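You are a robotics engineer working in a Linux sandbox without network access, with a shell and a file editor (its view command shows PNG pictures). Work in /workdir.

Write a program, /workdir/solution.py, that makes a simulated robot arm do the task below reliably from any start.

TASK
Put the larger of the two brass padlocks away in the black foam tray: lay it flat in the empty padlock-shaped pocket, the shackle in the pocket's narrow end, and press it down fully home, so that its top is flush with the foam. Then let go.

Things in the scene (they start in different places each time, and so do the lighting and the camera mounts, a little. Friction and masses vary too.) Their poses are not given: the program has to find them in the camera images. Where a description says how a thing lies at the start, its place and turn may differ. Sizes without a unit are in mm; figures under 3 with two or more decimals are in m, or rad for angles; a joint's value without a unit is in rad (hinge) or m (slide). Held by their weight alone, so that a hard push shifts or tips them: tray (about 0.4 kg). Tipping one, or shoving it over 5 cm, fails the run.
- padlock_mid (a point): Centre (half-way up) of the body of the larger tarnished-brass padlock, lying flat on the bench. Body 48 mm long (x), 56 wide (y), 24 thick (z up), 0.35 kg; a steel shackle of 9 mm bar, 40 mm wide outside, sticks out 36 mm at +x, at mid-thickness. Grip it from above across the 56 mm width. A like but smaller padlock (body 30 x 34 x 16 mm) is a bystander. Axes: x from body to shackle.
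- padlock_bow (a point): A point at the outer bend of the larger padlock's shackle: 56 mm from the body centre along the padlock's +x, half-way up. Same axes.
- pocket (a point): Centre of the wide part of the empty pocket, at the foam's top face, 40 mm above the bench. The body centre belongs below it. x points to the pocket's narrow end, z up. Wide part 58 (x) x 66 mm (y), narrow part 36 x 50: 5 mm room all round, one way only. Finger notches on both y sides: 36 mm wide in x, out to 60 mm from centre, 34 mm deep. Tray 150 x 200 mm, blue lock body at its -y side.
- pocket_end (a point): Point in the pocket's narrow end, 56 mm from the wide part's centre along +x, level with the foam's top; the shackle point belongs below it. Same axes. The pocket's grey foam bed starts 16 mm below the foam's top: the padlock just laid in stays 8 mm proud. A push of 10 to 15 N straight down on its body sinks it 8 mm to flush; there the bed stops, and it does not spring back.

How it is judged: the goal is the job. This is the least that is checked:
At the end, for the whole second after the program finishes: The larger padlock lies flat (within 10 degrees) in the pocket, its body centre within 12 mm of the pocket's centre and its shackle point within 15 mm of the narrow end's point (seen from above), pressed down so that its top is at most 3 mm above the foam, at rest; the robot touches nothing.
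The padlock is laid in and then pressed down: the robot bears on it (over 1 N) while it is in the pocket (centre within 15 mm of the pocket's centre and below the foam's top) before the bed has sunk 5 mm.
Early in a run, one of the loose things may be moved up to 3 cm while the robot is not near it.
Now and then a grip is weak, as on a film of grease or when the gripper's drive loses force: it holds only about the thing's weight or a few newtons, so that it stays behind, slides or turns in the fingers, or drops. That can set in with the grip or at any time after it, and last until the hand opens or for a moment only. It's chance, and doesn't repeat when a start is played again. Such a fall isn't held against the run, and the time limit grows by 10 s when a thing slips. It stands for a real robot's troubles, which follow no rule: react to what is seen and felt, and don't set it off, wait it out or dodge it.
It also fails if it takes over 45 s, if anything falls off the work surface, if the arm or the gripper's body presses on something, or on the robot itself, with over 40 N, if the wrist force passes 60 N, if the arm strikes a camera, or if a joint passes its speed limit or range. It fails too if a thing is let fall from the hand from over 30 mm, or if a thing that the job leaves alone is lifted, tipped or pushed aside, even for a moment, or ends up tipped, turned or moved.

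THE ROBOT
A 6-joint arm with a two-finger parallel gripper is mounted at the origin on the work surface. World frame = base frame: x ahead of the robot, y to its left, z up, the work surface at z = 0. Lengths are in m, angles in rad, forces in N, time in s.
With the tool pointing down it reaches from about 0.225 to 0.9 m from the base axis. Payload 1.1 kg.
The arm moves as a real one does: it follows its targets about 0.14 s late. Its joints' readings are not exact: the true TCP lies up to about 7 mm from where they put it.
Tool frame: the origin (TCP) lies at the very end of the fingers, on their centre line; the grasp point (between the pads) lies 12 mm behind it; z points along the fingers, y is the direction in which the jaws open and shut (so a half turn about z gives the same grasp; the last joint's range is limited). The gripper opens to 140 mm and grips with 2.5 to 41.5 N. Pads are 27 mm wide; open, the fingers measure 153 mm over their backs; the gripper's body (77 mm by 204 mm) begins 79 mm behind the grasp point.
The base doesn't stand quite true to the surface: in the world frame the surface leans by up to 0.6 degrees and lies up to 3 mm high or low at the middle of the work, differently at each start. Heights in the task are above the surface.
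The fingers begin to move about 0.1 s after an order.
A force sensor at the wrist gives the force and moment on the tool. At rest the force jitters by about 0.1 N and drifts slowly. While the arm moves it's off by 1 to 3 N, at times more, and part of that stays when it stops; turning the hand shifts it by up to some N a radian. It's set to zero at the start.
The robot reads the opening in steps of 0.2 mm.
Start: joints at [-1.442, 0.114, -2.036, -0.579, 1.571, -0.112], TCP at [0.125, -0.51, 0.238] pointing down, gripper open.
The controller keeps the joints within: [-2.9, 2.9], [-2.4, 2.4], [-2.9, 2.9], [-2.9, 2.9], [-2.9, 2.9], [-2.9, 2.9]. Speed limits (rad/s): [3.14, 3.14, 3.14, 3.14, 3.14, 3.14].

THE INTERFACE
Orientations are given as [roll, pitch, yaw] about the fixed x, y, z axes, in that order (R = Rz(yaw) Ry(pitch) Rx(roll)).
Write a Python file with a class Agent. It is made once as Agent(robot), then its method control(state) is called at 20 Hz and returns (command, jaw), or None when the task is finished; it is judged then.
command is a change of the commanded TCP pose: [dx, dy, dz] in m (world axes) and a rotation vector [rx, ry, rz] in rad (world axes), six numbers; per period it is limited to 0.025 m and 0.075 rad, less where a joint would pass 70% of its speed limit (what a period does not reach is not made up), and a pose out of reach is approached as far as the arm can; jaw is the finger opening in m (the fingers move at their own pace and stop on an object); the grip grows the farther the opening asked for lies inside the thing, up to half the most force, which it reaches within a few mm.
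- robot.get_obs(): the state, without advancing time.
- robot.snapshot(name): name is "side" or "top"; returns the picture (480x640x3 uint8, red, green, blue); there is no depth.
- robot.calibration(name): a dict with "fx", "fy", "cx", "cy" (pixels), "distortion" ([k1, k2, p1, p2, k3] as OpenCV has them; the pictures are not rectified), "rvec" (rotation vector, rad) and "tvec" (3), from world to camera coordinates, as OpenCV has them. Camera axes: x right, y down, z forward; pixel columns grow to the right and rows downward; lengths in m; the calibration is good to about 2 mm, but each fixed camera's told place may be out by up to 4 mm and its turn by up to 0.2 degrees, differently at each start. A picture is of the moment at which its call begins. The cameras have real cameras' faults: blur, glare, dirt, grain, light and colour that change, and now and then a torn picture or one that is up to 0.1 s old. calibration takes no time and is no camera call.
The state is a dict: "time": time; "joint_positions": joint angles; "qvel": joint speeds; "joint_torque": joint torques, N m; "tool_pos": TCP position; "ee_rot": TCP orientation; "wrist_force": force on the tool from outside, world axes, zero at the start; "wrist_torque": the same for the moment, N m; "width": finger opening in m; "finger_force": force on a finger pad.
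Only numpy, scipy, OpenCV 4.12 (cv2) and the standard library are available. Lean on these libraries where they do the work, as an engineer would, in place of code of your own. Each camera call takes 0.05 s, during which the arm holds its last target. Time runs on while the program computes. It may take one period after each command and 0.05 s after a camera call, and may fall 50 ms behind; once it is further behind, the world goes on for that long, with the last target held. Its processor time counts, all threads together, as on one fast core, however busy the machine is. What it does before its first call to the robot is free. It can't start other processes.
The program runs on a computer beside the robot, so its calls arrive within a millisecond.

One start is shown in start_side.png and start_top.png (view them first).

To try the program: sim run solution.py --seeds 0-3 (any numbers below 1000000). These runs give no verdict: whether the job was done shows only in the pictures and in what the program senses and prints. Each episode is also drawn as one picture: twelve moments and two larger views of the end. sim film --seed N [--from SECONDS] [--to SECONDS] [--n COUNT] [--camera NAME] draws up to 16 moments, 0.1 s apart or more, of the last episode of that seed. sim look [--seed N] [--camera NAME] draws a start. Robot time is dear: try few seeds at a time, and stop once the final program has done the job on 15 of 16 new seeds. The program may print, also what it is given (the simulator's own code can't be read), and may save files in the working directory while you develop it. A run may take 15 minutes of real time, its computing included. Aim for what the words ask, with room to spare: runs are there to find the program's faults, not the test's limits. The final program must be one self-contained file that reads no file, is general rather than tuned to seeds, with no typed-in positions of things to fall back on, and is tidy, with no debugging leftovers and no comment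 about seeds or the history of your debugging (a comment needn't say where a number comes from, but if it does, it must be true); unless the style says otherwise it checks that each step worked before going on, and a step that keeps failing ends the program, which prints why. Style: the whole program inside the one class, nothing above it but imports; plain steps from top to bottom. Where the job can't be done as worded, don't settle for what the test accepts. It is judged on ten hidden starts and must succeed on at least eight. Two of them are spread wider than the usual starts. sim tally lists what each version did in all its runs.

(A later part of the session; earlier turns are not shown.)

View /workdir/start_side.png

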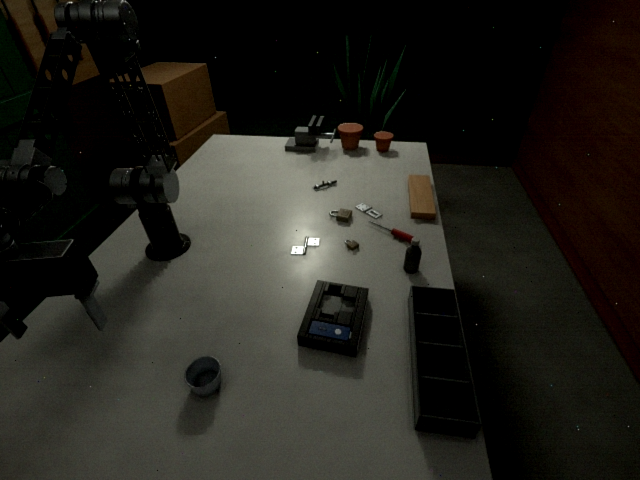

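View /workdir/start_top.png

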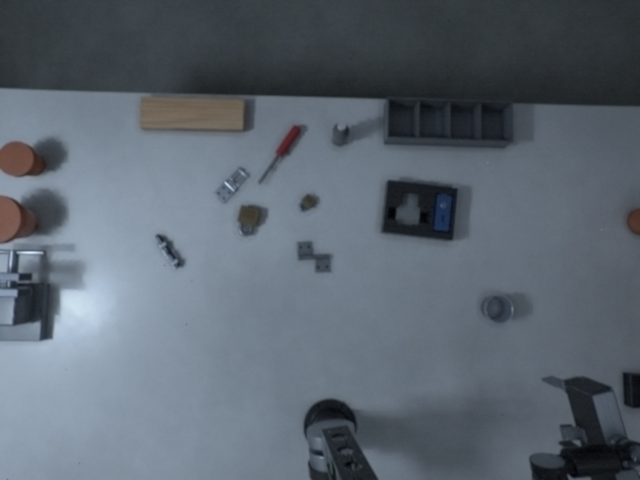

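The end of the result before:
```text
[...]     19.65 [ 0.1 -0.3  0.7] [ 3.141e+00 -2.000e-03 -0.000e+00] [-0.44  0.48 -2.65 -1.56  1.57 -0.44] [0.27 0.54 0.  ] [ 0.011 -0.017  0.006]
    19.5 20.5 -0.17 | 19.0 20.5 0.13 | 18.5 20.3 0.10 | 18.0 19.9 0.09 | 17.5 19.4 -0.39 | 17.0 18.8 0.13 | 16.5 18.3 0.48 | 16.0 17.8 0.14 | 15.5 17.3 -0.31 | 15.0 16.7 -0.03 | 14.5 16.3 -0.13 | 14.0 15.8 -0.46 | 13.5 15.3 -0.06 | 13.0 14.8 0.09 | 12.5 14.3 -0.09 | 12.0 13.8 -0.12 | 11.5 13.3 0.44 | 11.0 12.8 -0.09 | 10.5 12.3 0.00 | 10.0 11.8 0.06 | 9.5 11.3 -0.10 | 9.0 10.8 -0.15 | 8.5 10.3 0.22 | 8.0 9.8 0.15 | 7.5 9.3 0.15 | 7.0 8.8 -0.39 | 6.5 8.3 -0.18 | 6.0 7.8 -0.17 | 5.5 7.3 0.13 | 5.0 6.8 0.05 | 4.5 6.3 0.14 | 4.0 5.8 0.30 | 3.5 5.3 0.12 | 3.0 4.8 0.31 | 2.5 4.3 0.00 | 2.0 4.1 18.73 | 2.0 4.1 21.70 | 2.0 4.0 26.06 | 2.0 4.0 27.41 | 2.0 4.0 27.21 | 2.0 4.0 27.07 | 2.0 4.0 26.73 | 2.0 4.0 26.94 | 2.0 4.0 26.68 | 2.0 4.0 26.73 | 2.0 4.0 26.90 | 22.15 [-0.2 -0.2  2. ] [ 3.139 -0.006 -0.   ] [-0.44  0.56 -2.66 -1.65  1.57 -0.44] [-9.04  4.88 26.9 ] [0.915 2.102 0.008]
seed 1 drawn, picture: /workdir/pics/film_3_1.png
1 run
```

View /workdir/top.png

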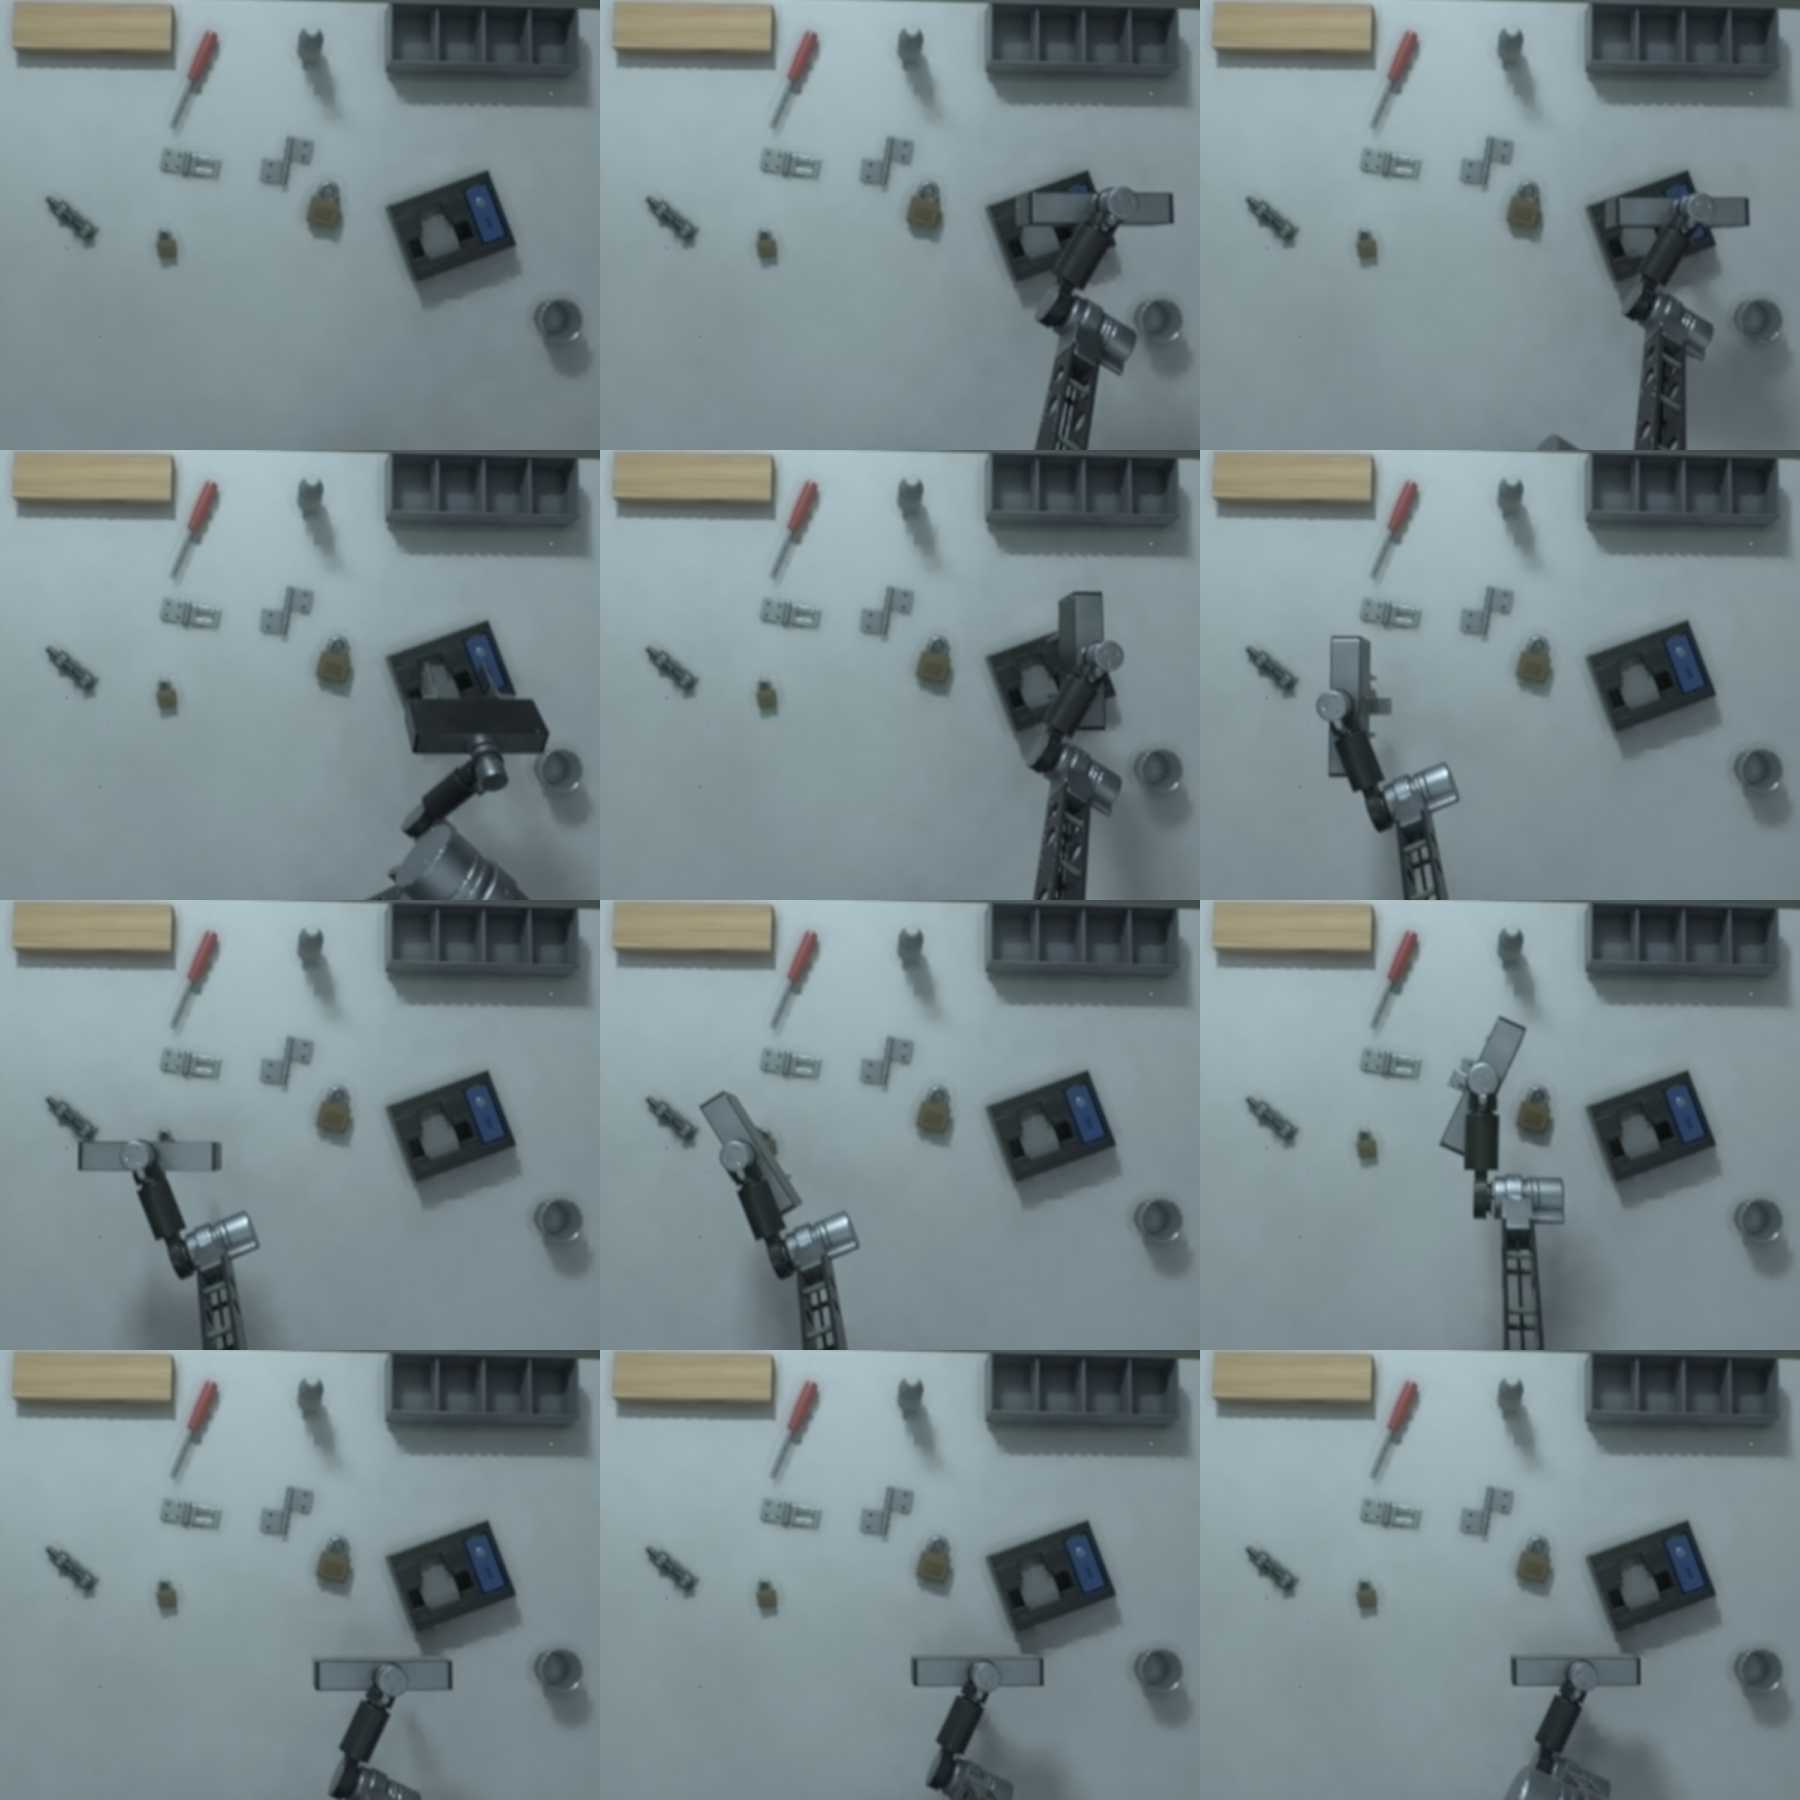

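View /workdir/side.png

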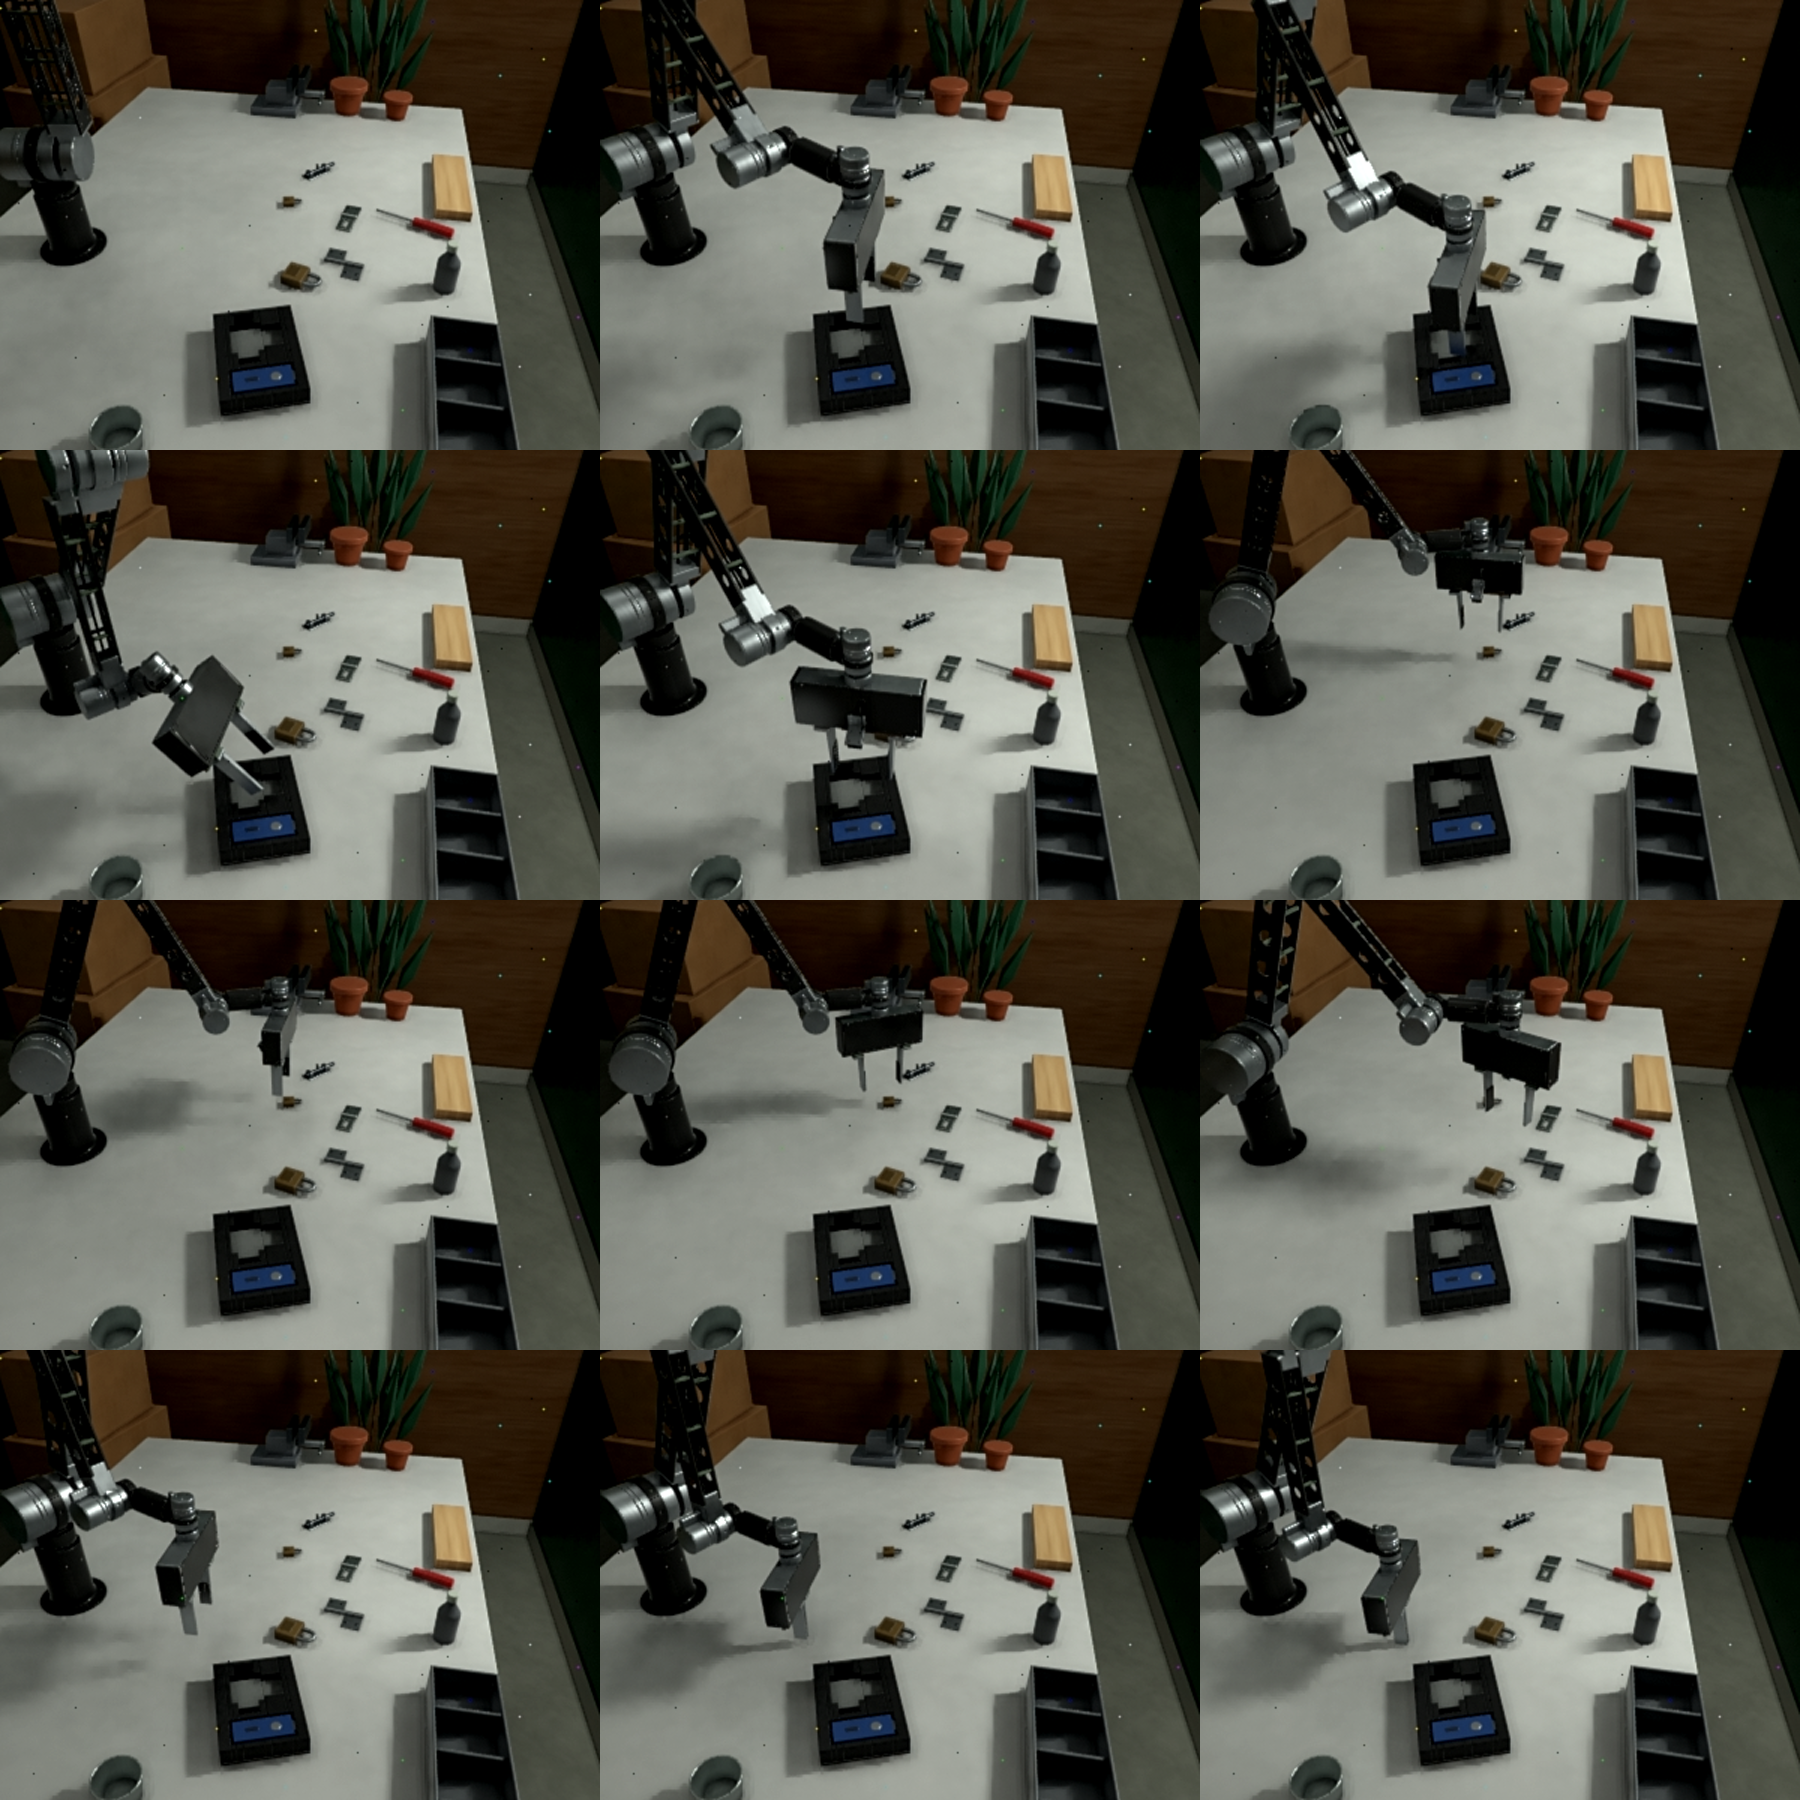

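```bash
cd /workdir; cat > u.py <<'E'
import numpy as np,cv2,pickle
from scipy.spatial.transform import Rotation as Ro
def proj(c,P):
    P=np.asarray(P,float);q=P@cv2.Rodrigues(c['rvec'])[0].T+c['tvec'];u=q[...,:2]/q[...,2:]
    r=(u**2).sum(-1,keepdims=True);k=c['distortion'];u=u*(1+k[0]*r+k[1]*r*r)
    return u*[c['fx'],c['fy']]+[c['cx'],c['cy']]
def rect(im,c,o,ex,ey,hx,hy,res):
    a=np.arange(-hx,hx+1e-9,res);b=np.arange(-hy,hy+1e-9,res)
    P=np.array(o)+a[:,None,None]*np.array(ex)+b[None,:,None]*np.array(ey)
    return cv2.remap(np.float32(im),np.float32(proj(c,P)),None,cv2.INTER_CUBIC)
E
cat > h.py <<'E'
from u import *
d=pickle.load(open('d/ex1.pkl','rb'))
out=[]
for i in (2,5,6,7,8,9,10,3,4):
    st,im=d['shots'][i];R=Ro.from_euler('xyz',st['ee_rot']).as_matrix()
    row=[]
    for n in('top','side'):
        c=d['cal'][n]
        ctr=proj(c,st['tool_pos']-R[:,2]*.1)
        S=5
        A=np.array([[S,0,300-S*ctr[0]],[0,S,200-S*ctr[1]]])
        w=cv2.warpAffine(np.uint8(np.clip(np.mean(im[n],0)*1.4,0,255))[...,::-1].copy(),A,(600,400),flags=cv2.INTER_CUBIC)
        for z in(.091,.166):
            for x in(-.021,.021):
                for y in(-.102,.102):
                    p=proj(c,st['tool_pos']+R@[x,y,-z])*S+A[:,2]
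                    cv2.circle(w,tuple(int(v) for v in p),2,(0,0,255) if z<.1 else (0,255,0),-1)
        for y in (-1,1):
            p=proj(c,st['tool_pos']+R@[0,y*st['width']/2,0])*S+A[:,2];cv2.circle(w,tuple(int(v) for v in p),2,(0,255,255),-1)
        row.append(w)
    out.append(np.vstack(row))
cv2.imwrite('m.png',np.vstack([np.hstack(out[:3]),np.hstack(out[3:6])]))
E
python3 h.py
```

View /workdir/m.png

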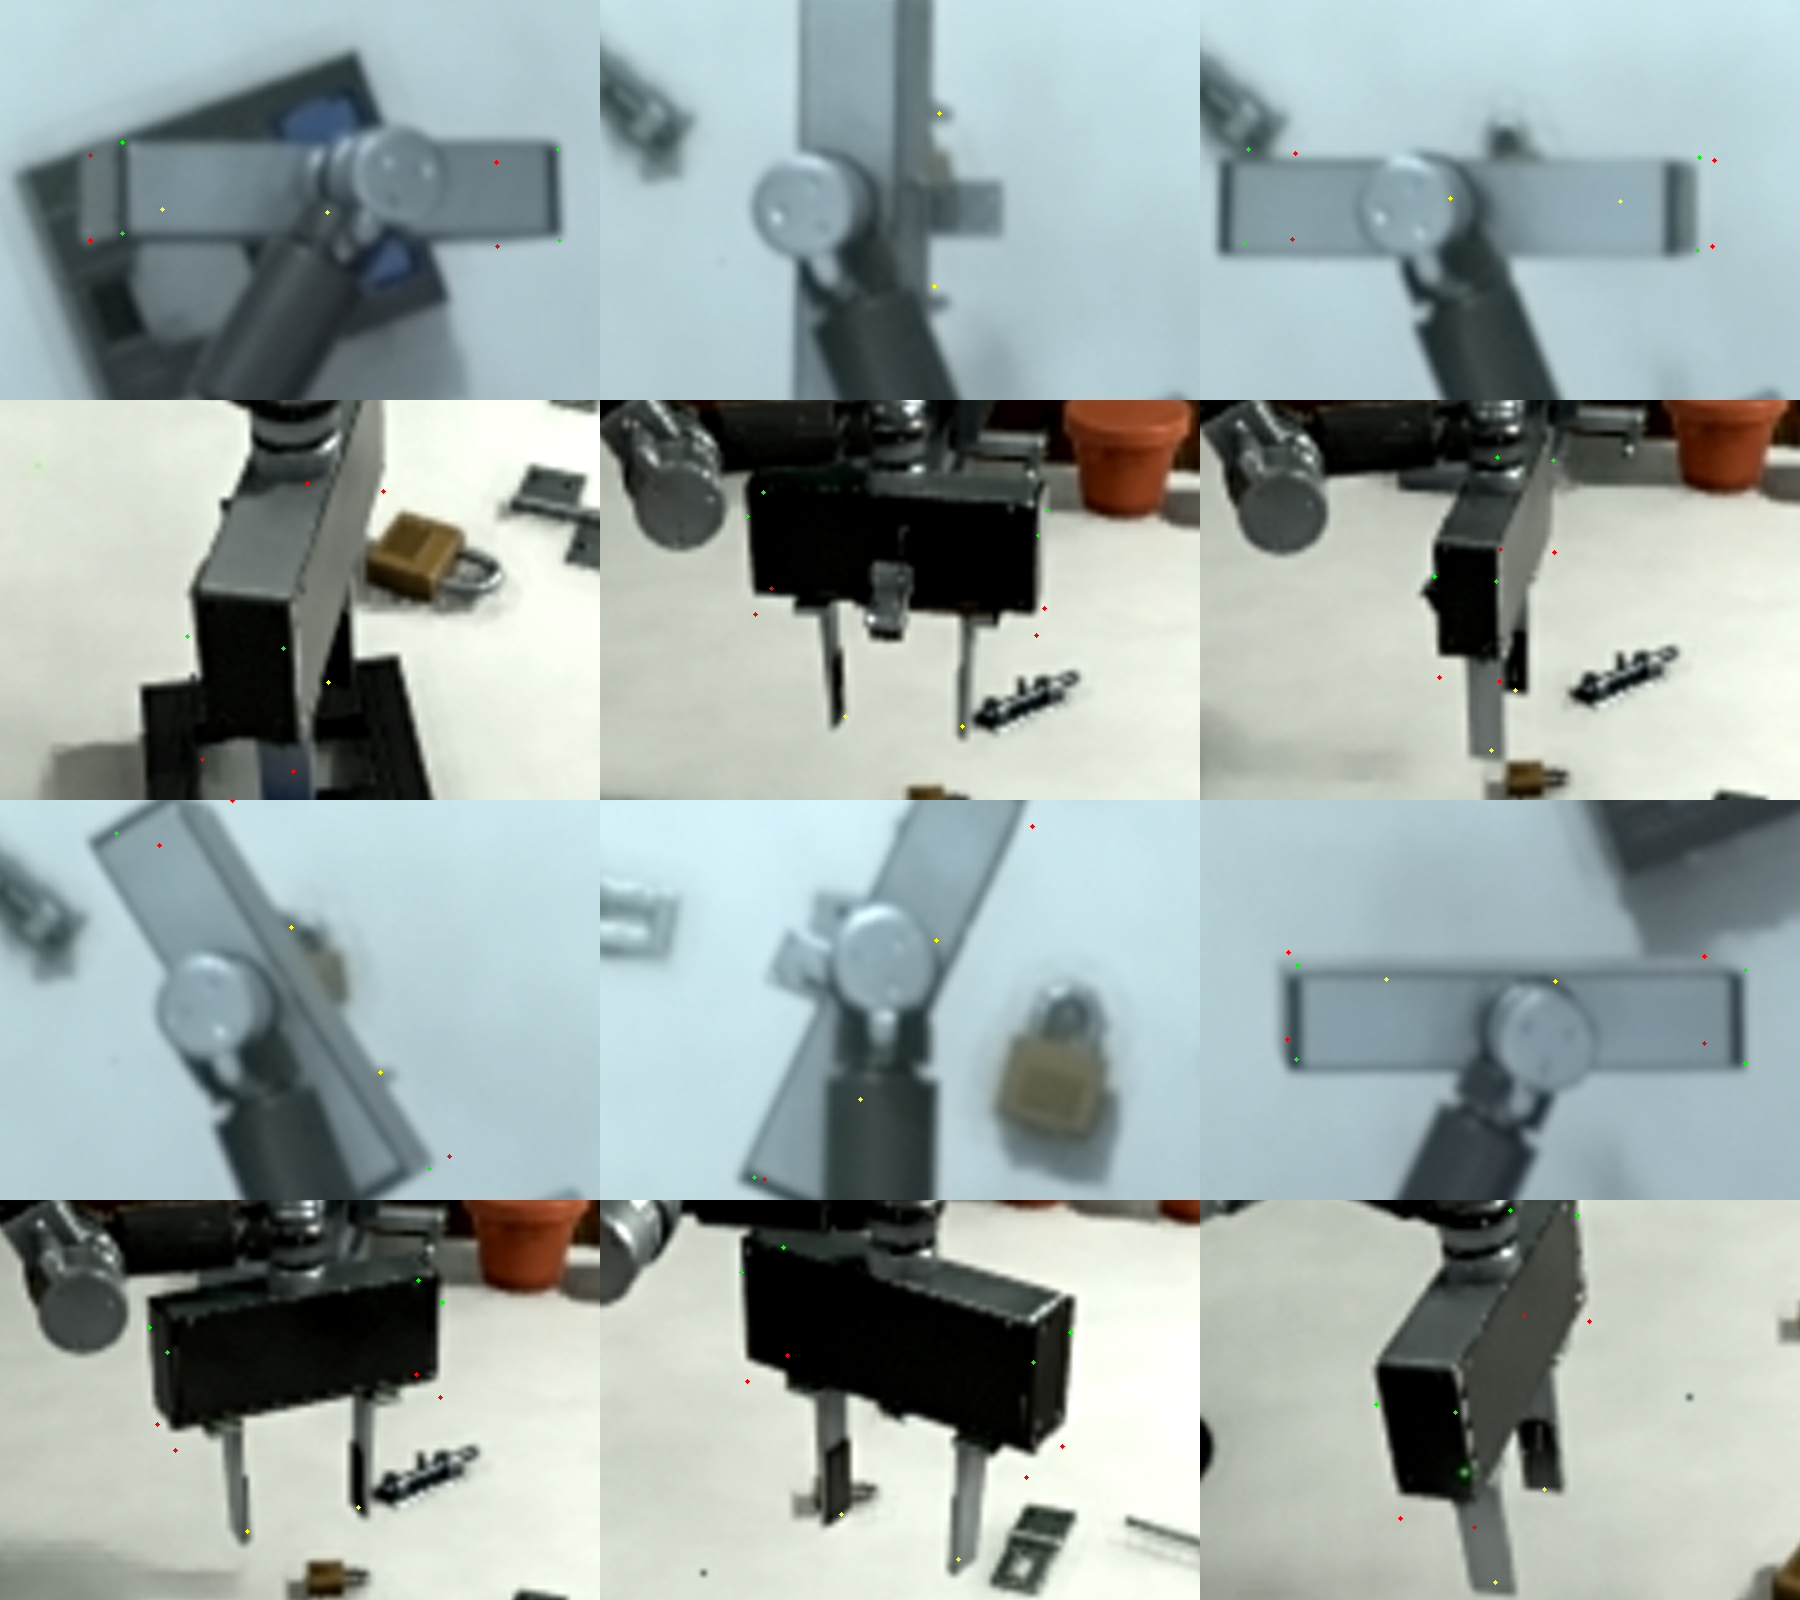

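```bash
cd /workdir; cat > p.py <<'E'
from u import *
cal=pickle.load(open('d/ex1.pkl','rb'))['cal']
out=[];out2=[]
for s in range(100,160):
    im=cv2.imread(f'L/top_{s}.png')[...,::-1]
    r=rect(im,cal['top'],(.52,.05,.024),(1,0,0),(0,1,0),.3,.5,.002)
    bg=cv2.resize(cv2.medianBlur(np.uint8(np.clip(r[::4,::4],1,255)),31),r.shape[1::-1]).astype(np.float32)
    n=r/bg
    y=np.minimum(n[...,0],n[...,1]+.0)-n[...,2]
    y=y/(n.mean(2)+.3)
    y=np.clip(y,-.02,.2)
    k=np.zeros((55,55),np.float32);a=np.hypot(*np.mgrid[-27:28,-27:28]);k[a<14]=1/(a<14).sum();m=(a>19)&(a<27);k[m]=-2/m.sum()
    sc=cv2.filter2D(y,-1,k);_,v,_,l=cv2.minMaxLoc(sc)
    sc2=sc.copy();cv2.circle(sc2,l,25,0,-1)
    print(s,round(v,3),round(sc2.max(),3),round(.22+l[1]*.002,3),round(-.45+l[0]*.002,3),end=' | ')
    c=cv2.resize(cv2.getRectSubPix(np.uint8(np.clip(n*170,0,255)),(90,90),l),(180,180),interpolation=cv2.INTER_CUBIC)[...,::-1].copy()
    cv2.putText(c,str(s),(2,12),0,.45,(0,0,255));out.append(c)
    p=proj(cal['side'],[.22+l[1]*.002,-.45+l[0]*.002,.012])
    out2.append(cv2.resize(cv2.getRectSubPix(cv2.imread(f'L/side_{s}.png'),(72,72),tuple(p)),(180,180),interpolation=cv2.INTER_CUBIC))
for n,o in(('m',out),('m2',out2)):cv2.imwrite(n+'.png',np.vstack([np.hstack(o[i:i+10]) for i in range(0,60,10)]))
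E
python3 p.py
```

View /workdir/m.png

View /workdir/m2.png

```text
100 0.111 0.055 0.356 0.266 | 101 0.098 0.048 0.55 0.3 | 102 0.089 0.036 0.59 0.34 | 103 0.124 0.108 0.528 0.274 | 104 0.103 0.046 0.482 0.174 | 105 0.105 0.052 0.428 0.11 | 106 0.106 0.052 0.55 0.246 | 107 0.118 0.045 0.554 0.226 | 108 0.102 0.033 0.542 -0.002 | 109 0.085 0.046 0.57 0.19 | 110 0.096 0.052 0.404 0.254 | 111 0.138 0.063 0.506 0.046 | 112 0.126 0.056 0.53 0.144 | 113 0.103 0.048 0.564 0.184 | 114 0.114 0.064 0.536 0.304 | 115 0.092 0.07 0.466 -0.002 | 116 0.067 0.035 0.502 0.248 | 117 0.116 0.065 0.52 0.346 | 118 0.062 0.03 0.516 0.348 | 119 0.102 0.086 0.47 0.09 | 120 0.123 0.047 0.586 0.162 | 121 0.125 0.049 0.606 0.114 | 122 0.122 0.033 0.558 0.02 | 123 0.112 0.081 0.52 0.178 | 124 0.087 0.033 0.55 0.196 | 125 0.094 0.028 0.498 0.04 | 126 0.103 0.044 0.514 0.112 | 127 0.091 0.083 0.65 0.052 | 128 0.095 0.04 0.42 0.278 | 129 0.081 0.066 0.54 0.308 | 130 0.115 0.052 0.638 0.226 | 131 0.117 0.049 0.498 0.224 | 132 0.112 0.06 0.444 0.04 | 133 0.119 0.071 0.594 0.18 | 134 0.105 0.056 0.622 0.286 | 135 0.104 0.047 0.382 0.274 | 136 0.101 0.036 0.504 0.136 | 137 0.107 0.072 0.454 0.166 | 138 0.127 0.048 0.59 0.25 | 139 0.121 0.052 0.534 0.182 | 140 0.131 0.059 0.666 0.236 | 141 0.113 0.045 0.644 0.11 | 142 0.128 0.057 0.576 0.136 | 143 0.09 0.075 0.388 0.286 | 144 0.115 0.096 0.446 -0.026 | 145 0.122 0.072 0.548 -0.014 | 146 0.093 0.033 0.538 0.122 | 147 0.1 0.04 0.562 0.196 | 148 0.098 0.039 0.566 0.072 | 149 0.12 0.06 0.502 -0.03 | 150 0.064 0.031 0.576 0.314 | 151 0.126 0.074 0.614 0.172 | 152 0.128 0.033 0.628 0.196 | 153 0.112 0.045 0.534 0.012 | 154 0.113 0.046 0.62 0.22 | 155 0.122 0.053 0.578 -0.01 | 156 0.083 0.025 0.332 0.3 | 157 0.126 0.049 0.698 0.092 | 158 0.082 0.022 0.392 0.238 | 159 0.12 0.077 0.494 0.034 |
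```

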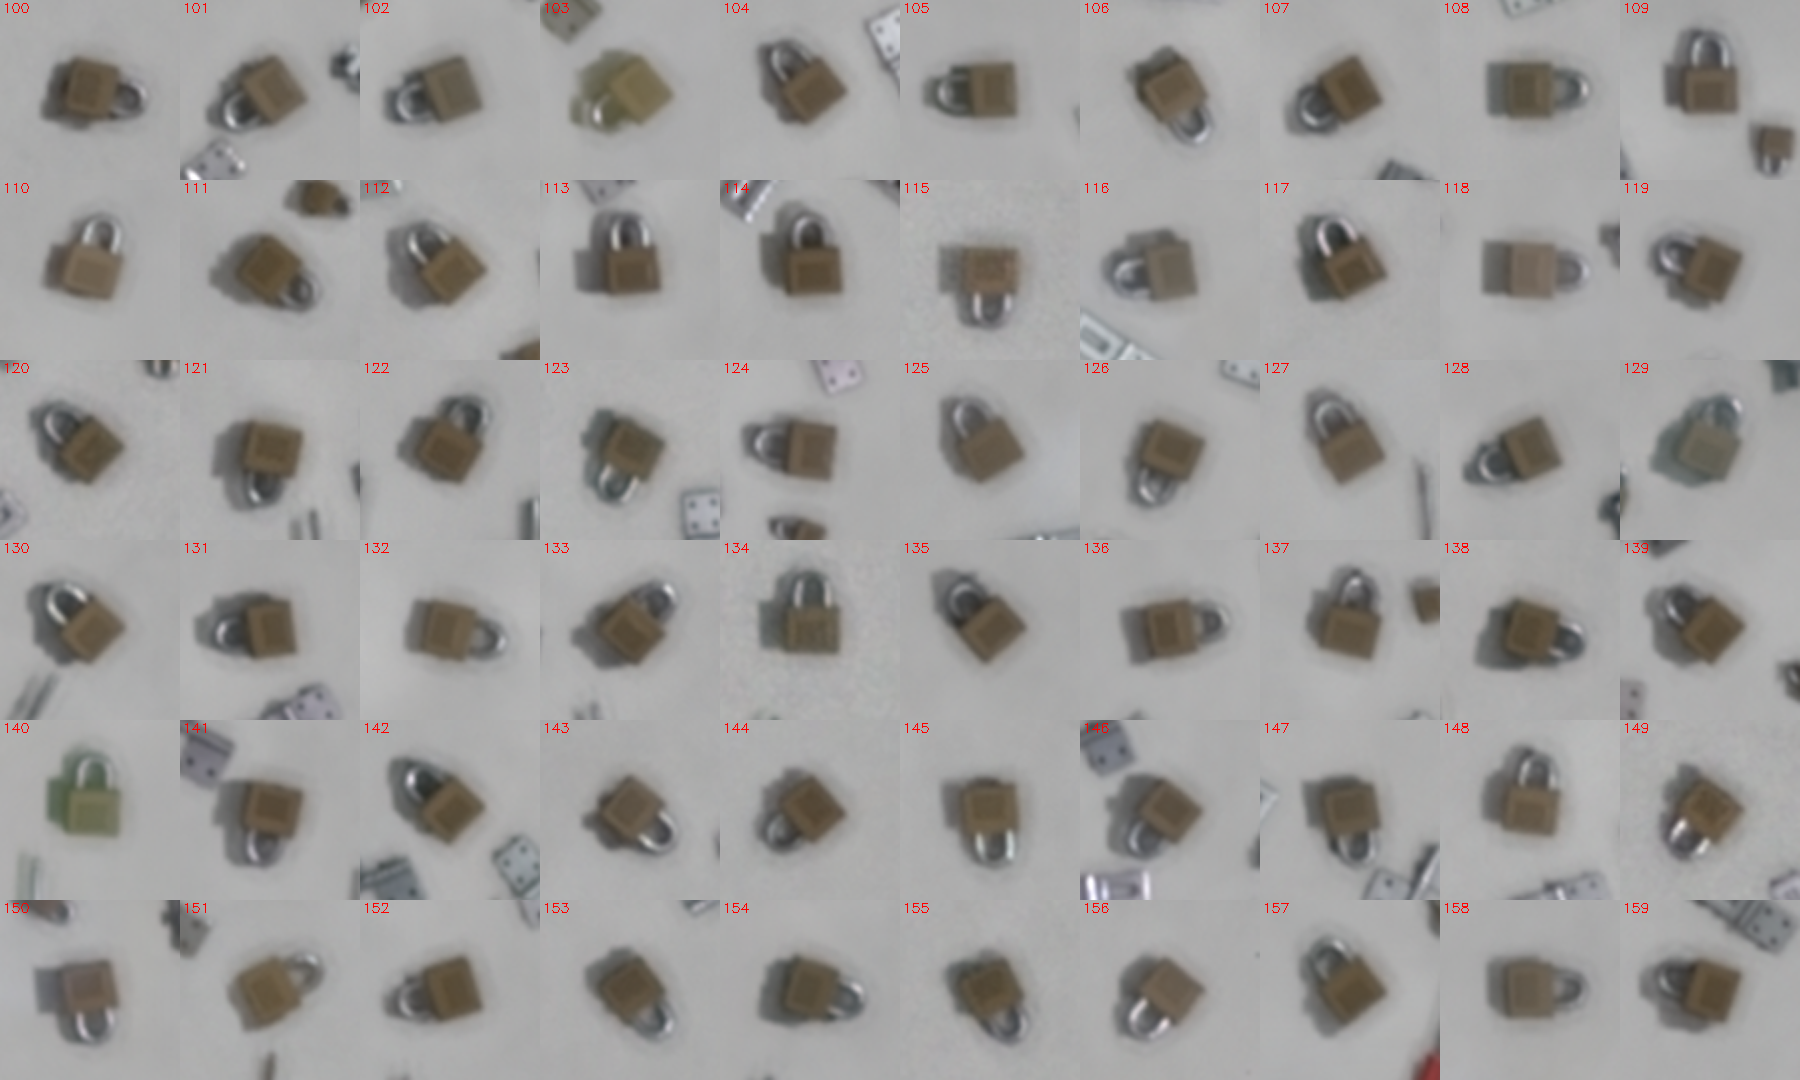

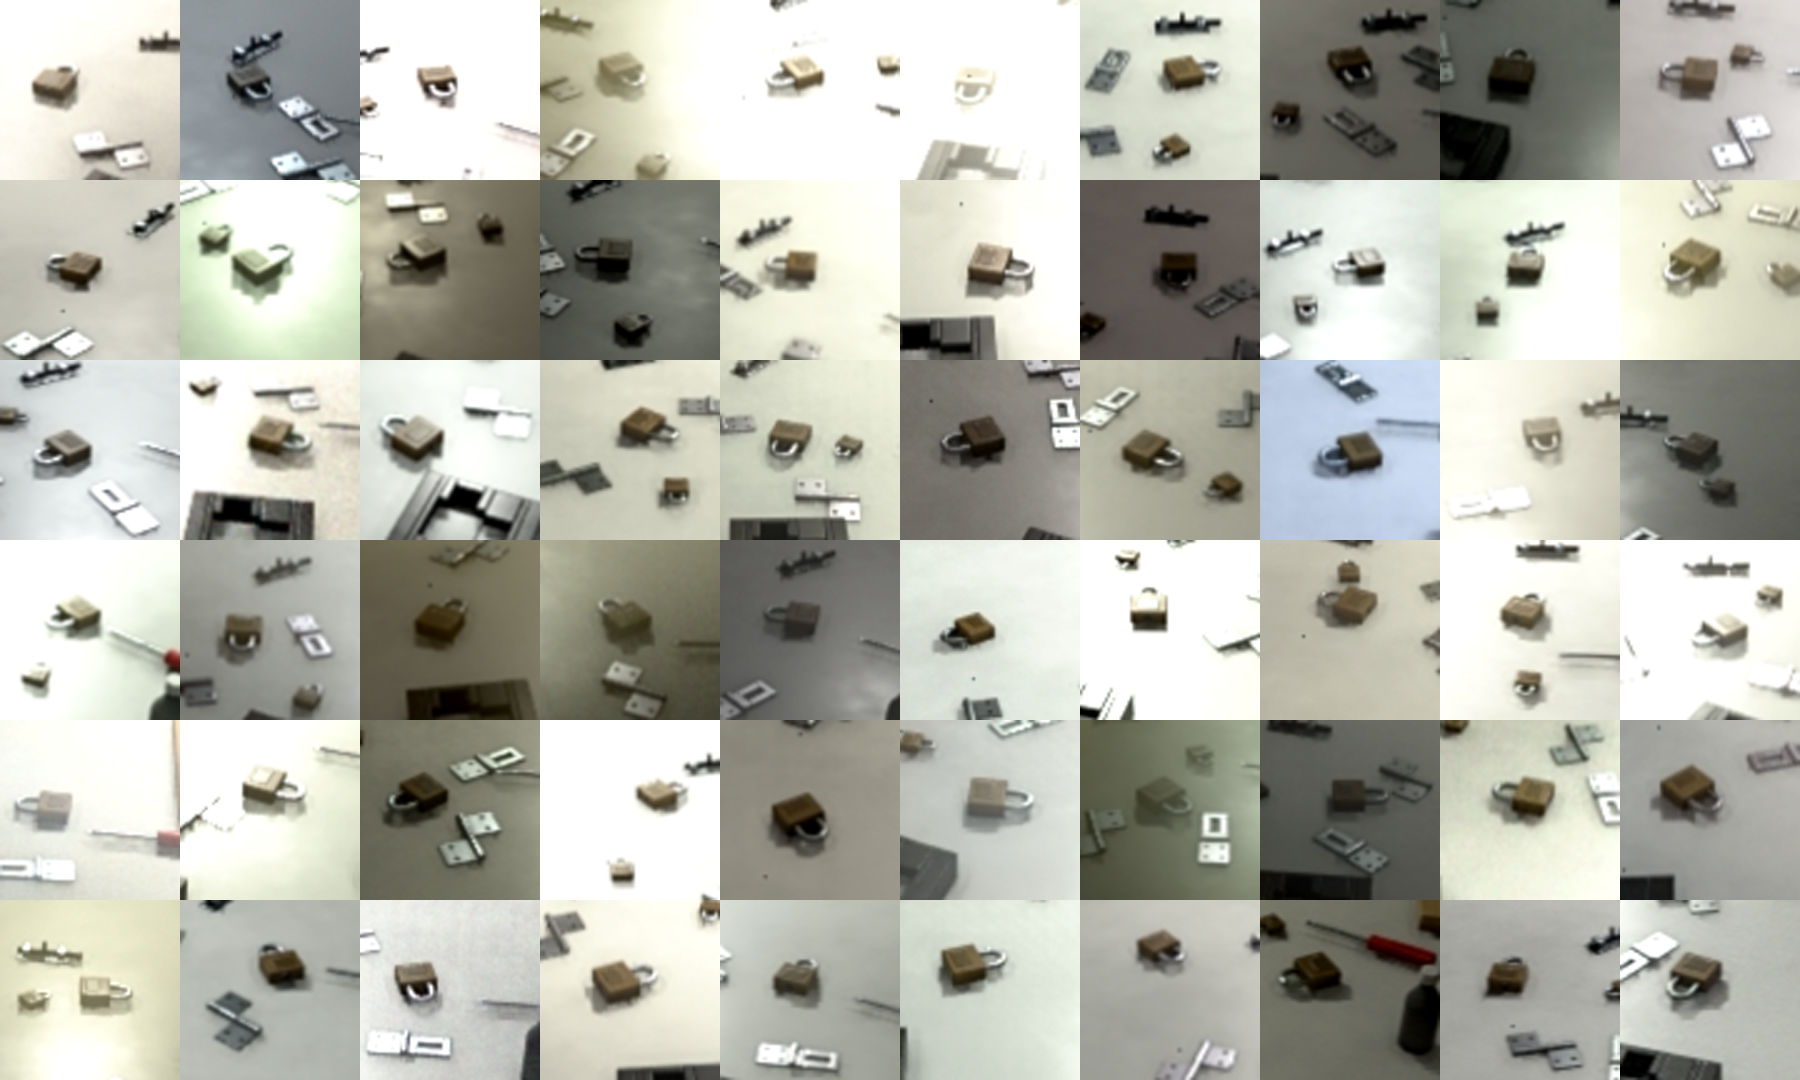

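```bash
cd /workdir; cat > t.py <<'E'
from u import *
from scipy.optimize import least_squares
from scipy.special import expit
cal=pickle.load(open('d/ex1.pkl','rb'))['cal']
c0=cal['top'];C=-cv2.Rodrigues(c0['rvec'])[0].T@c0['tvec']
acc=[];ps=[]
def box(u,v,cx,cy,hx,hy,s=.0016): return expit((hx-abs(u-cx))/s)*expit((hy-abs(v-cy))/s)
for s in range(100,160):
    im=cv2.imread(f'L/top_{s}.png')[...,::-1]
    r=rect(im,c0,(.52,-.15,.04),(1,0,0),(0,1,0),.25,.35,.002)
    n=r/np.median(r.reshape(-1,3),0)
    b=cv2.GaussianBlur((n[...,2]-n[...,0])/(n.mean(2)+.2),(0,0),2)
    bb=cv2.GaussianBlur(b,(0,0),5)-cv2.GaussianBlur(b,(0,0),20)
    _,v,_,l=cv2.minMaxLoc(bb);_,lab=cv2.connectedComponents(np.uint8(b>b[l[1],l[0]]*.6))
    P=np.argwhere(lab==lab[l[1],l[0]])*.002+[.27,-.5];m=P.mean(0);a=np.linalg.svd(P-m,full_matrices=False)[2][0];a*=np.sign(a[0]);yaw=np.arctan2(a[1],a[0])
    ctr=m+.06*np.array([-a[1],a[0]])
    g=np.arange(-.14,.14001,.002);X,Y=np.meshgrid(g+ctr[0],g+ctr[1],indexing='ij')
    I=rect(im,c0,(*ctr,.04),(1,0,0),(0,1,0),.14,.14,.002).reshape(-1,3);X=X.ravel();Y=Y.ravel()
    def f(p):
        def uv(z):
            k=(C[2]-z)/(C[2]-.04);x=C[0]+(X-C[0])*k-p[0];y=C[1]+(Y-C[1])*k-p[1]
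            return (x*np.cos(p[2])+y*np.sin(p[2]))/p[3],(-x*np.sin(p[2])+y*np.cos(p[2]))/p[3]
        u,v=uv(.04);top=box(u,v,0,0,.075,.1);wall=np.maximum(top,box(*uv(0),0,0,.075,.1))
        A=np.c_[1-wall,(1-wall)*(X-p[0]),(1-wall)*(Y-p[1]),wall-top,top,box(u,v,0,0,.06,.088)]
        w=(1-box(u,v,0,0,.06,.088))*box(u,v,0,0,.095,.125)
        A=A[:,:5]*w[:,None];J=I*w[:,None]
        return (A@np.linalg.lstsq(A,J,rcond=None)[0]-J).ravel()
    p=least_squares(f,[*ctr,yaw,1],x_scale=[.001,.001,.01,.01],diff_step=None,max_nfev=15).x
    ps.append(p)
    ex=np.array([np.cos(p[2]),np.sin(p[2]),0]);ey=np.array([-ex[1],ex[0],0])
    acc.append([rect(im,c0,(p[0],p[1],z),ex*p[3],ey*p[3],.1,.125,.0005)/np.median(r.reshape(-1,3),0) for z in(.04,.024)])
ps=np.array(ps);print(ps.min(0),ps.max(0),ps.mean(0))
acc=np.array(acc);np.save('acc.npy',np.median(acc,0))
M=np.median(acc,0);M=np.uint8(np.clip(M*300,0,255))[...,::-1]
o=cv2.resize(np.hstack(M),None,fx=1.8,fy=1.8)
cv2.imwrite('m.png',o)
t=[cv2.resize(np.uint8(np.clip(a[0]*200,0,255))[...,::-1],(180,144),interpolation=cv2.INTER_AREA) for a in acc]
cv2.imwrite('m2.png',np.vstack([np.hstack(t[i:i+10]) for i in range(0,60,10)]))
E
python3 t.py
```

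View /workdir/m.png

View /workdir/m2.png

```text
[ 0.38121295 -0.37998126 -0.37147006  0.92836663] [ 0.66651164 -0.09042331  0.40643466  1.01787448] [ 0.52596244 -0.22233818  0.01307514  0.98822153]
```

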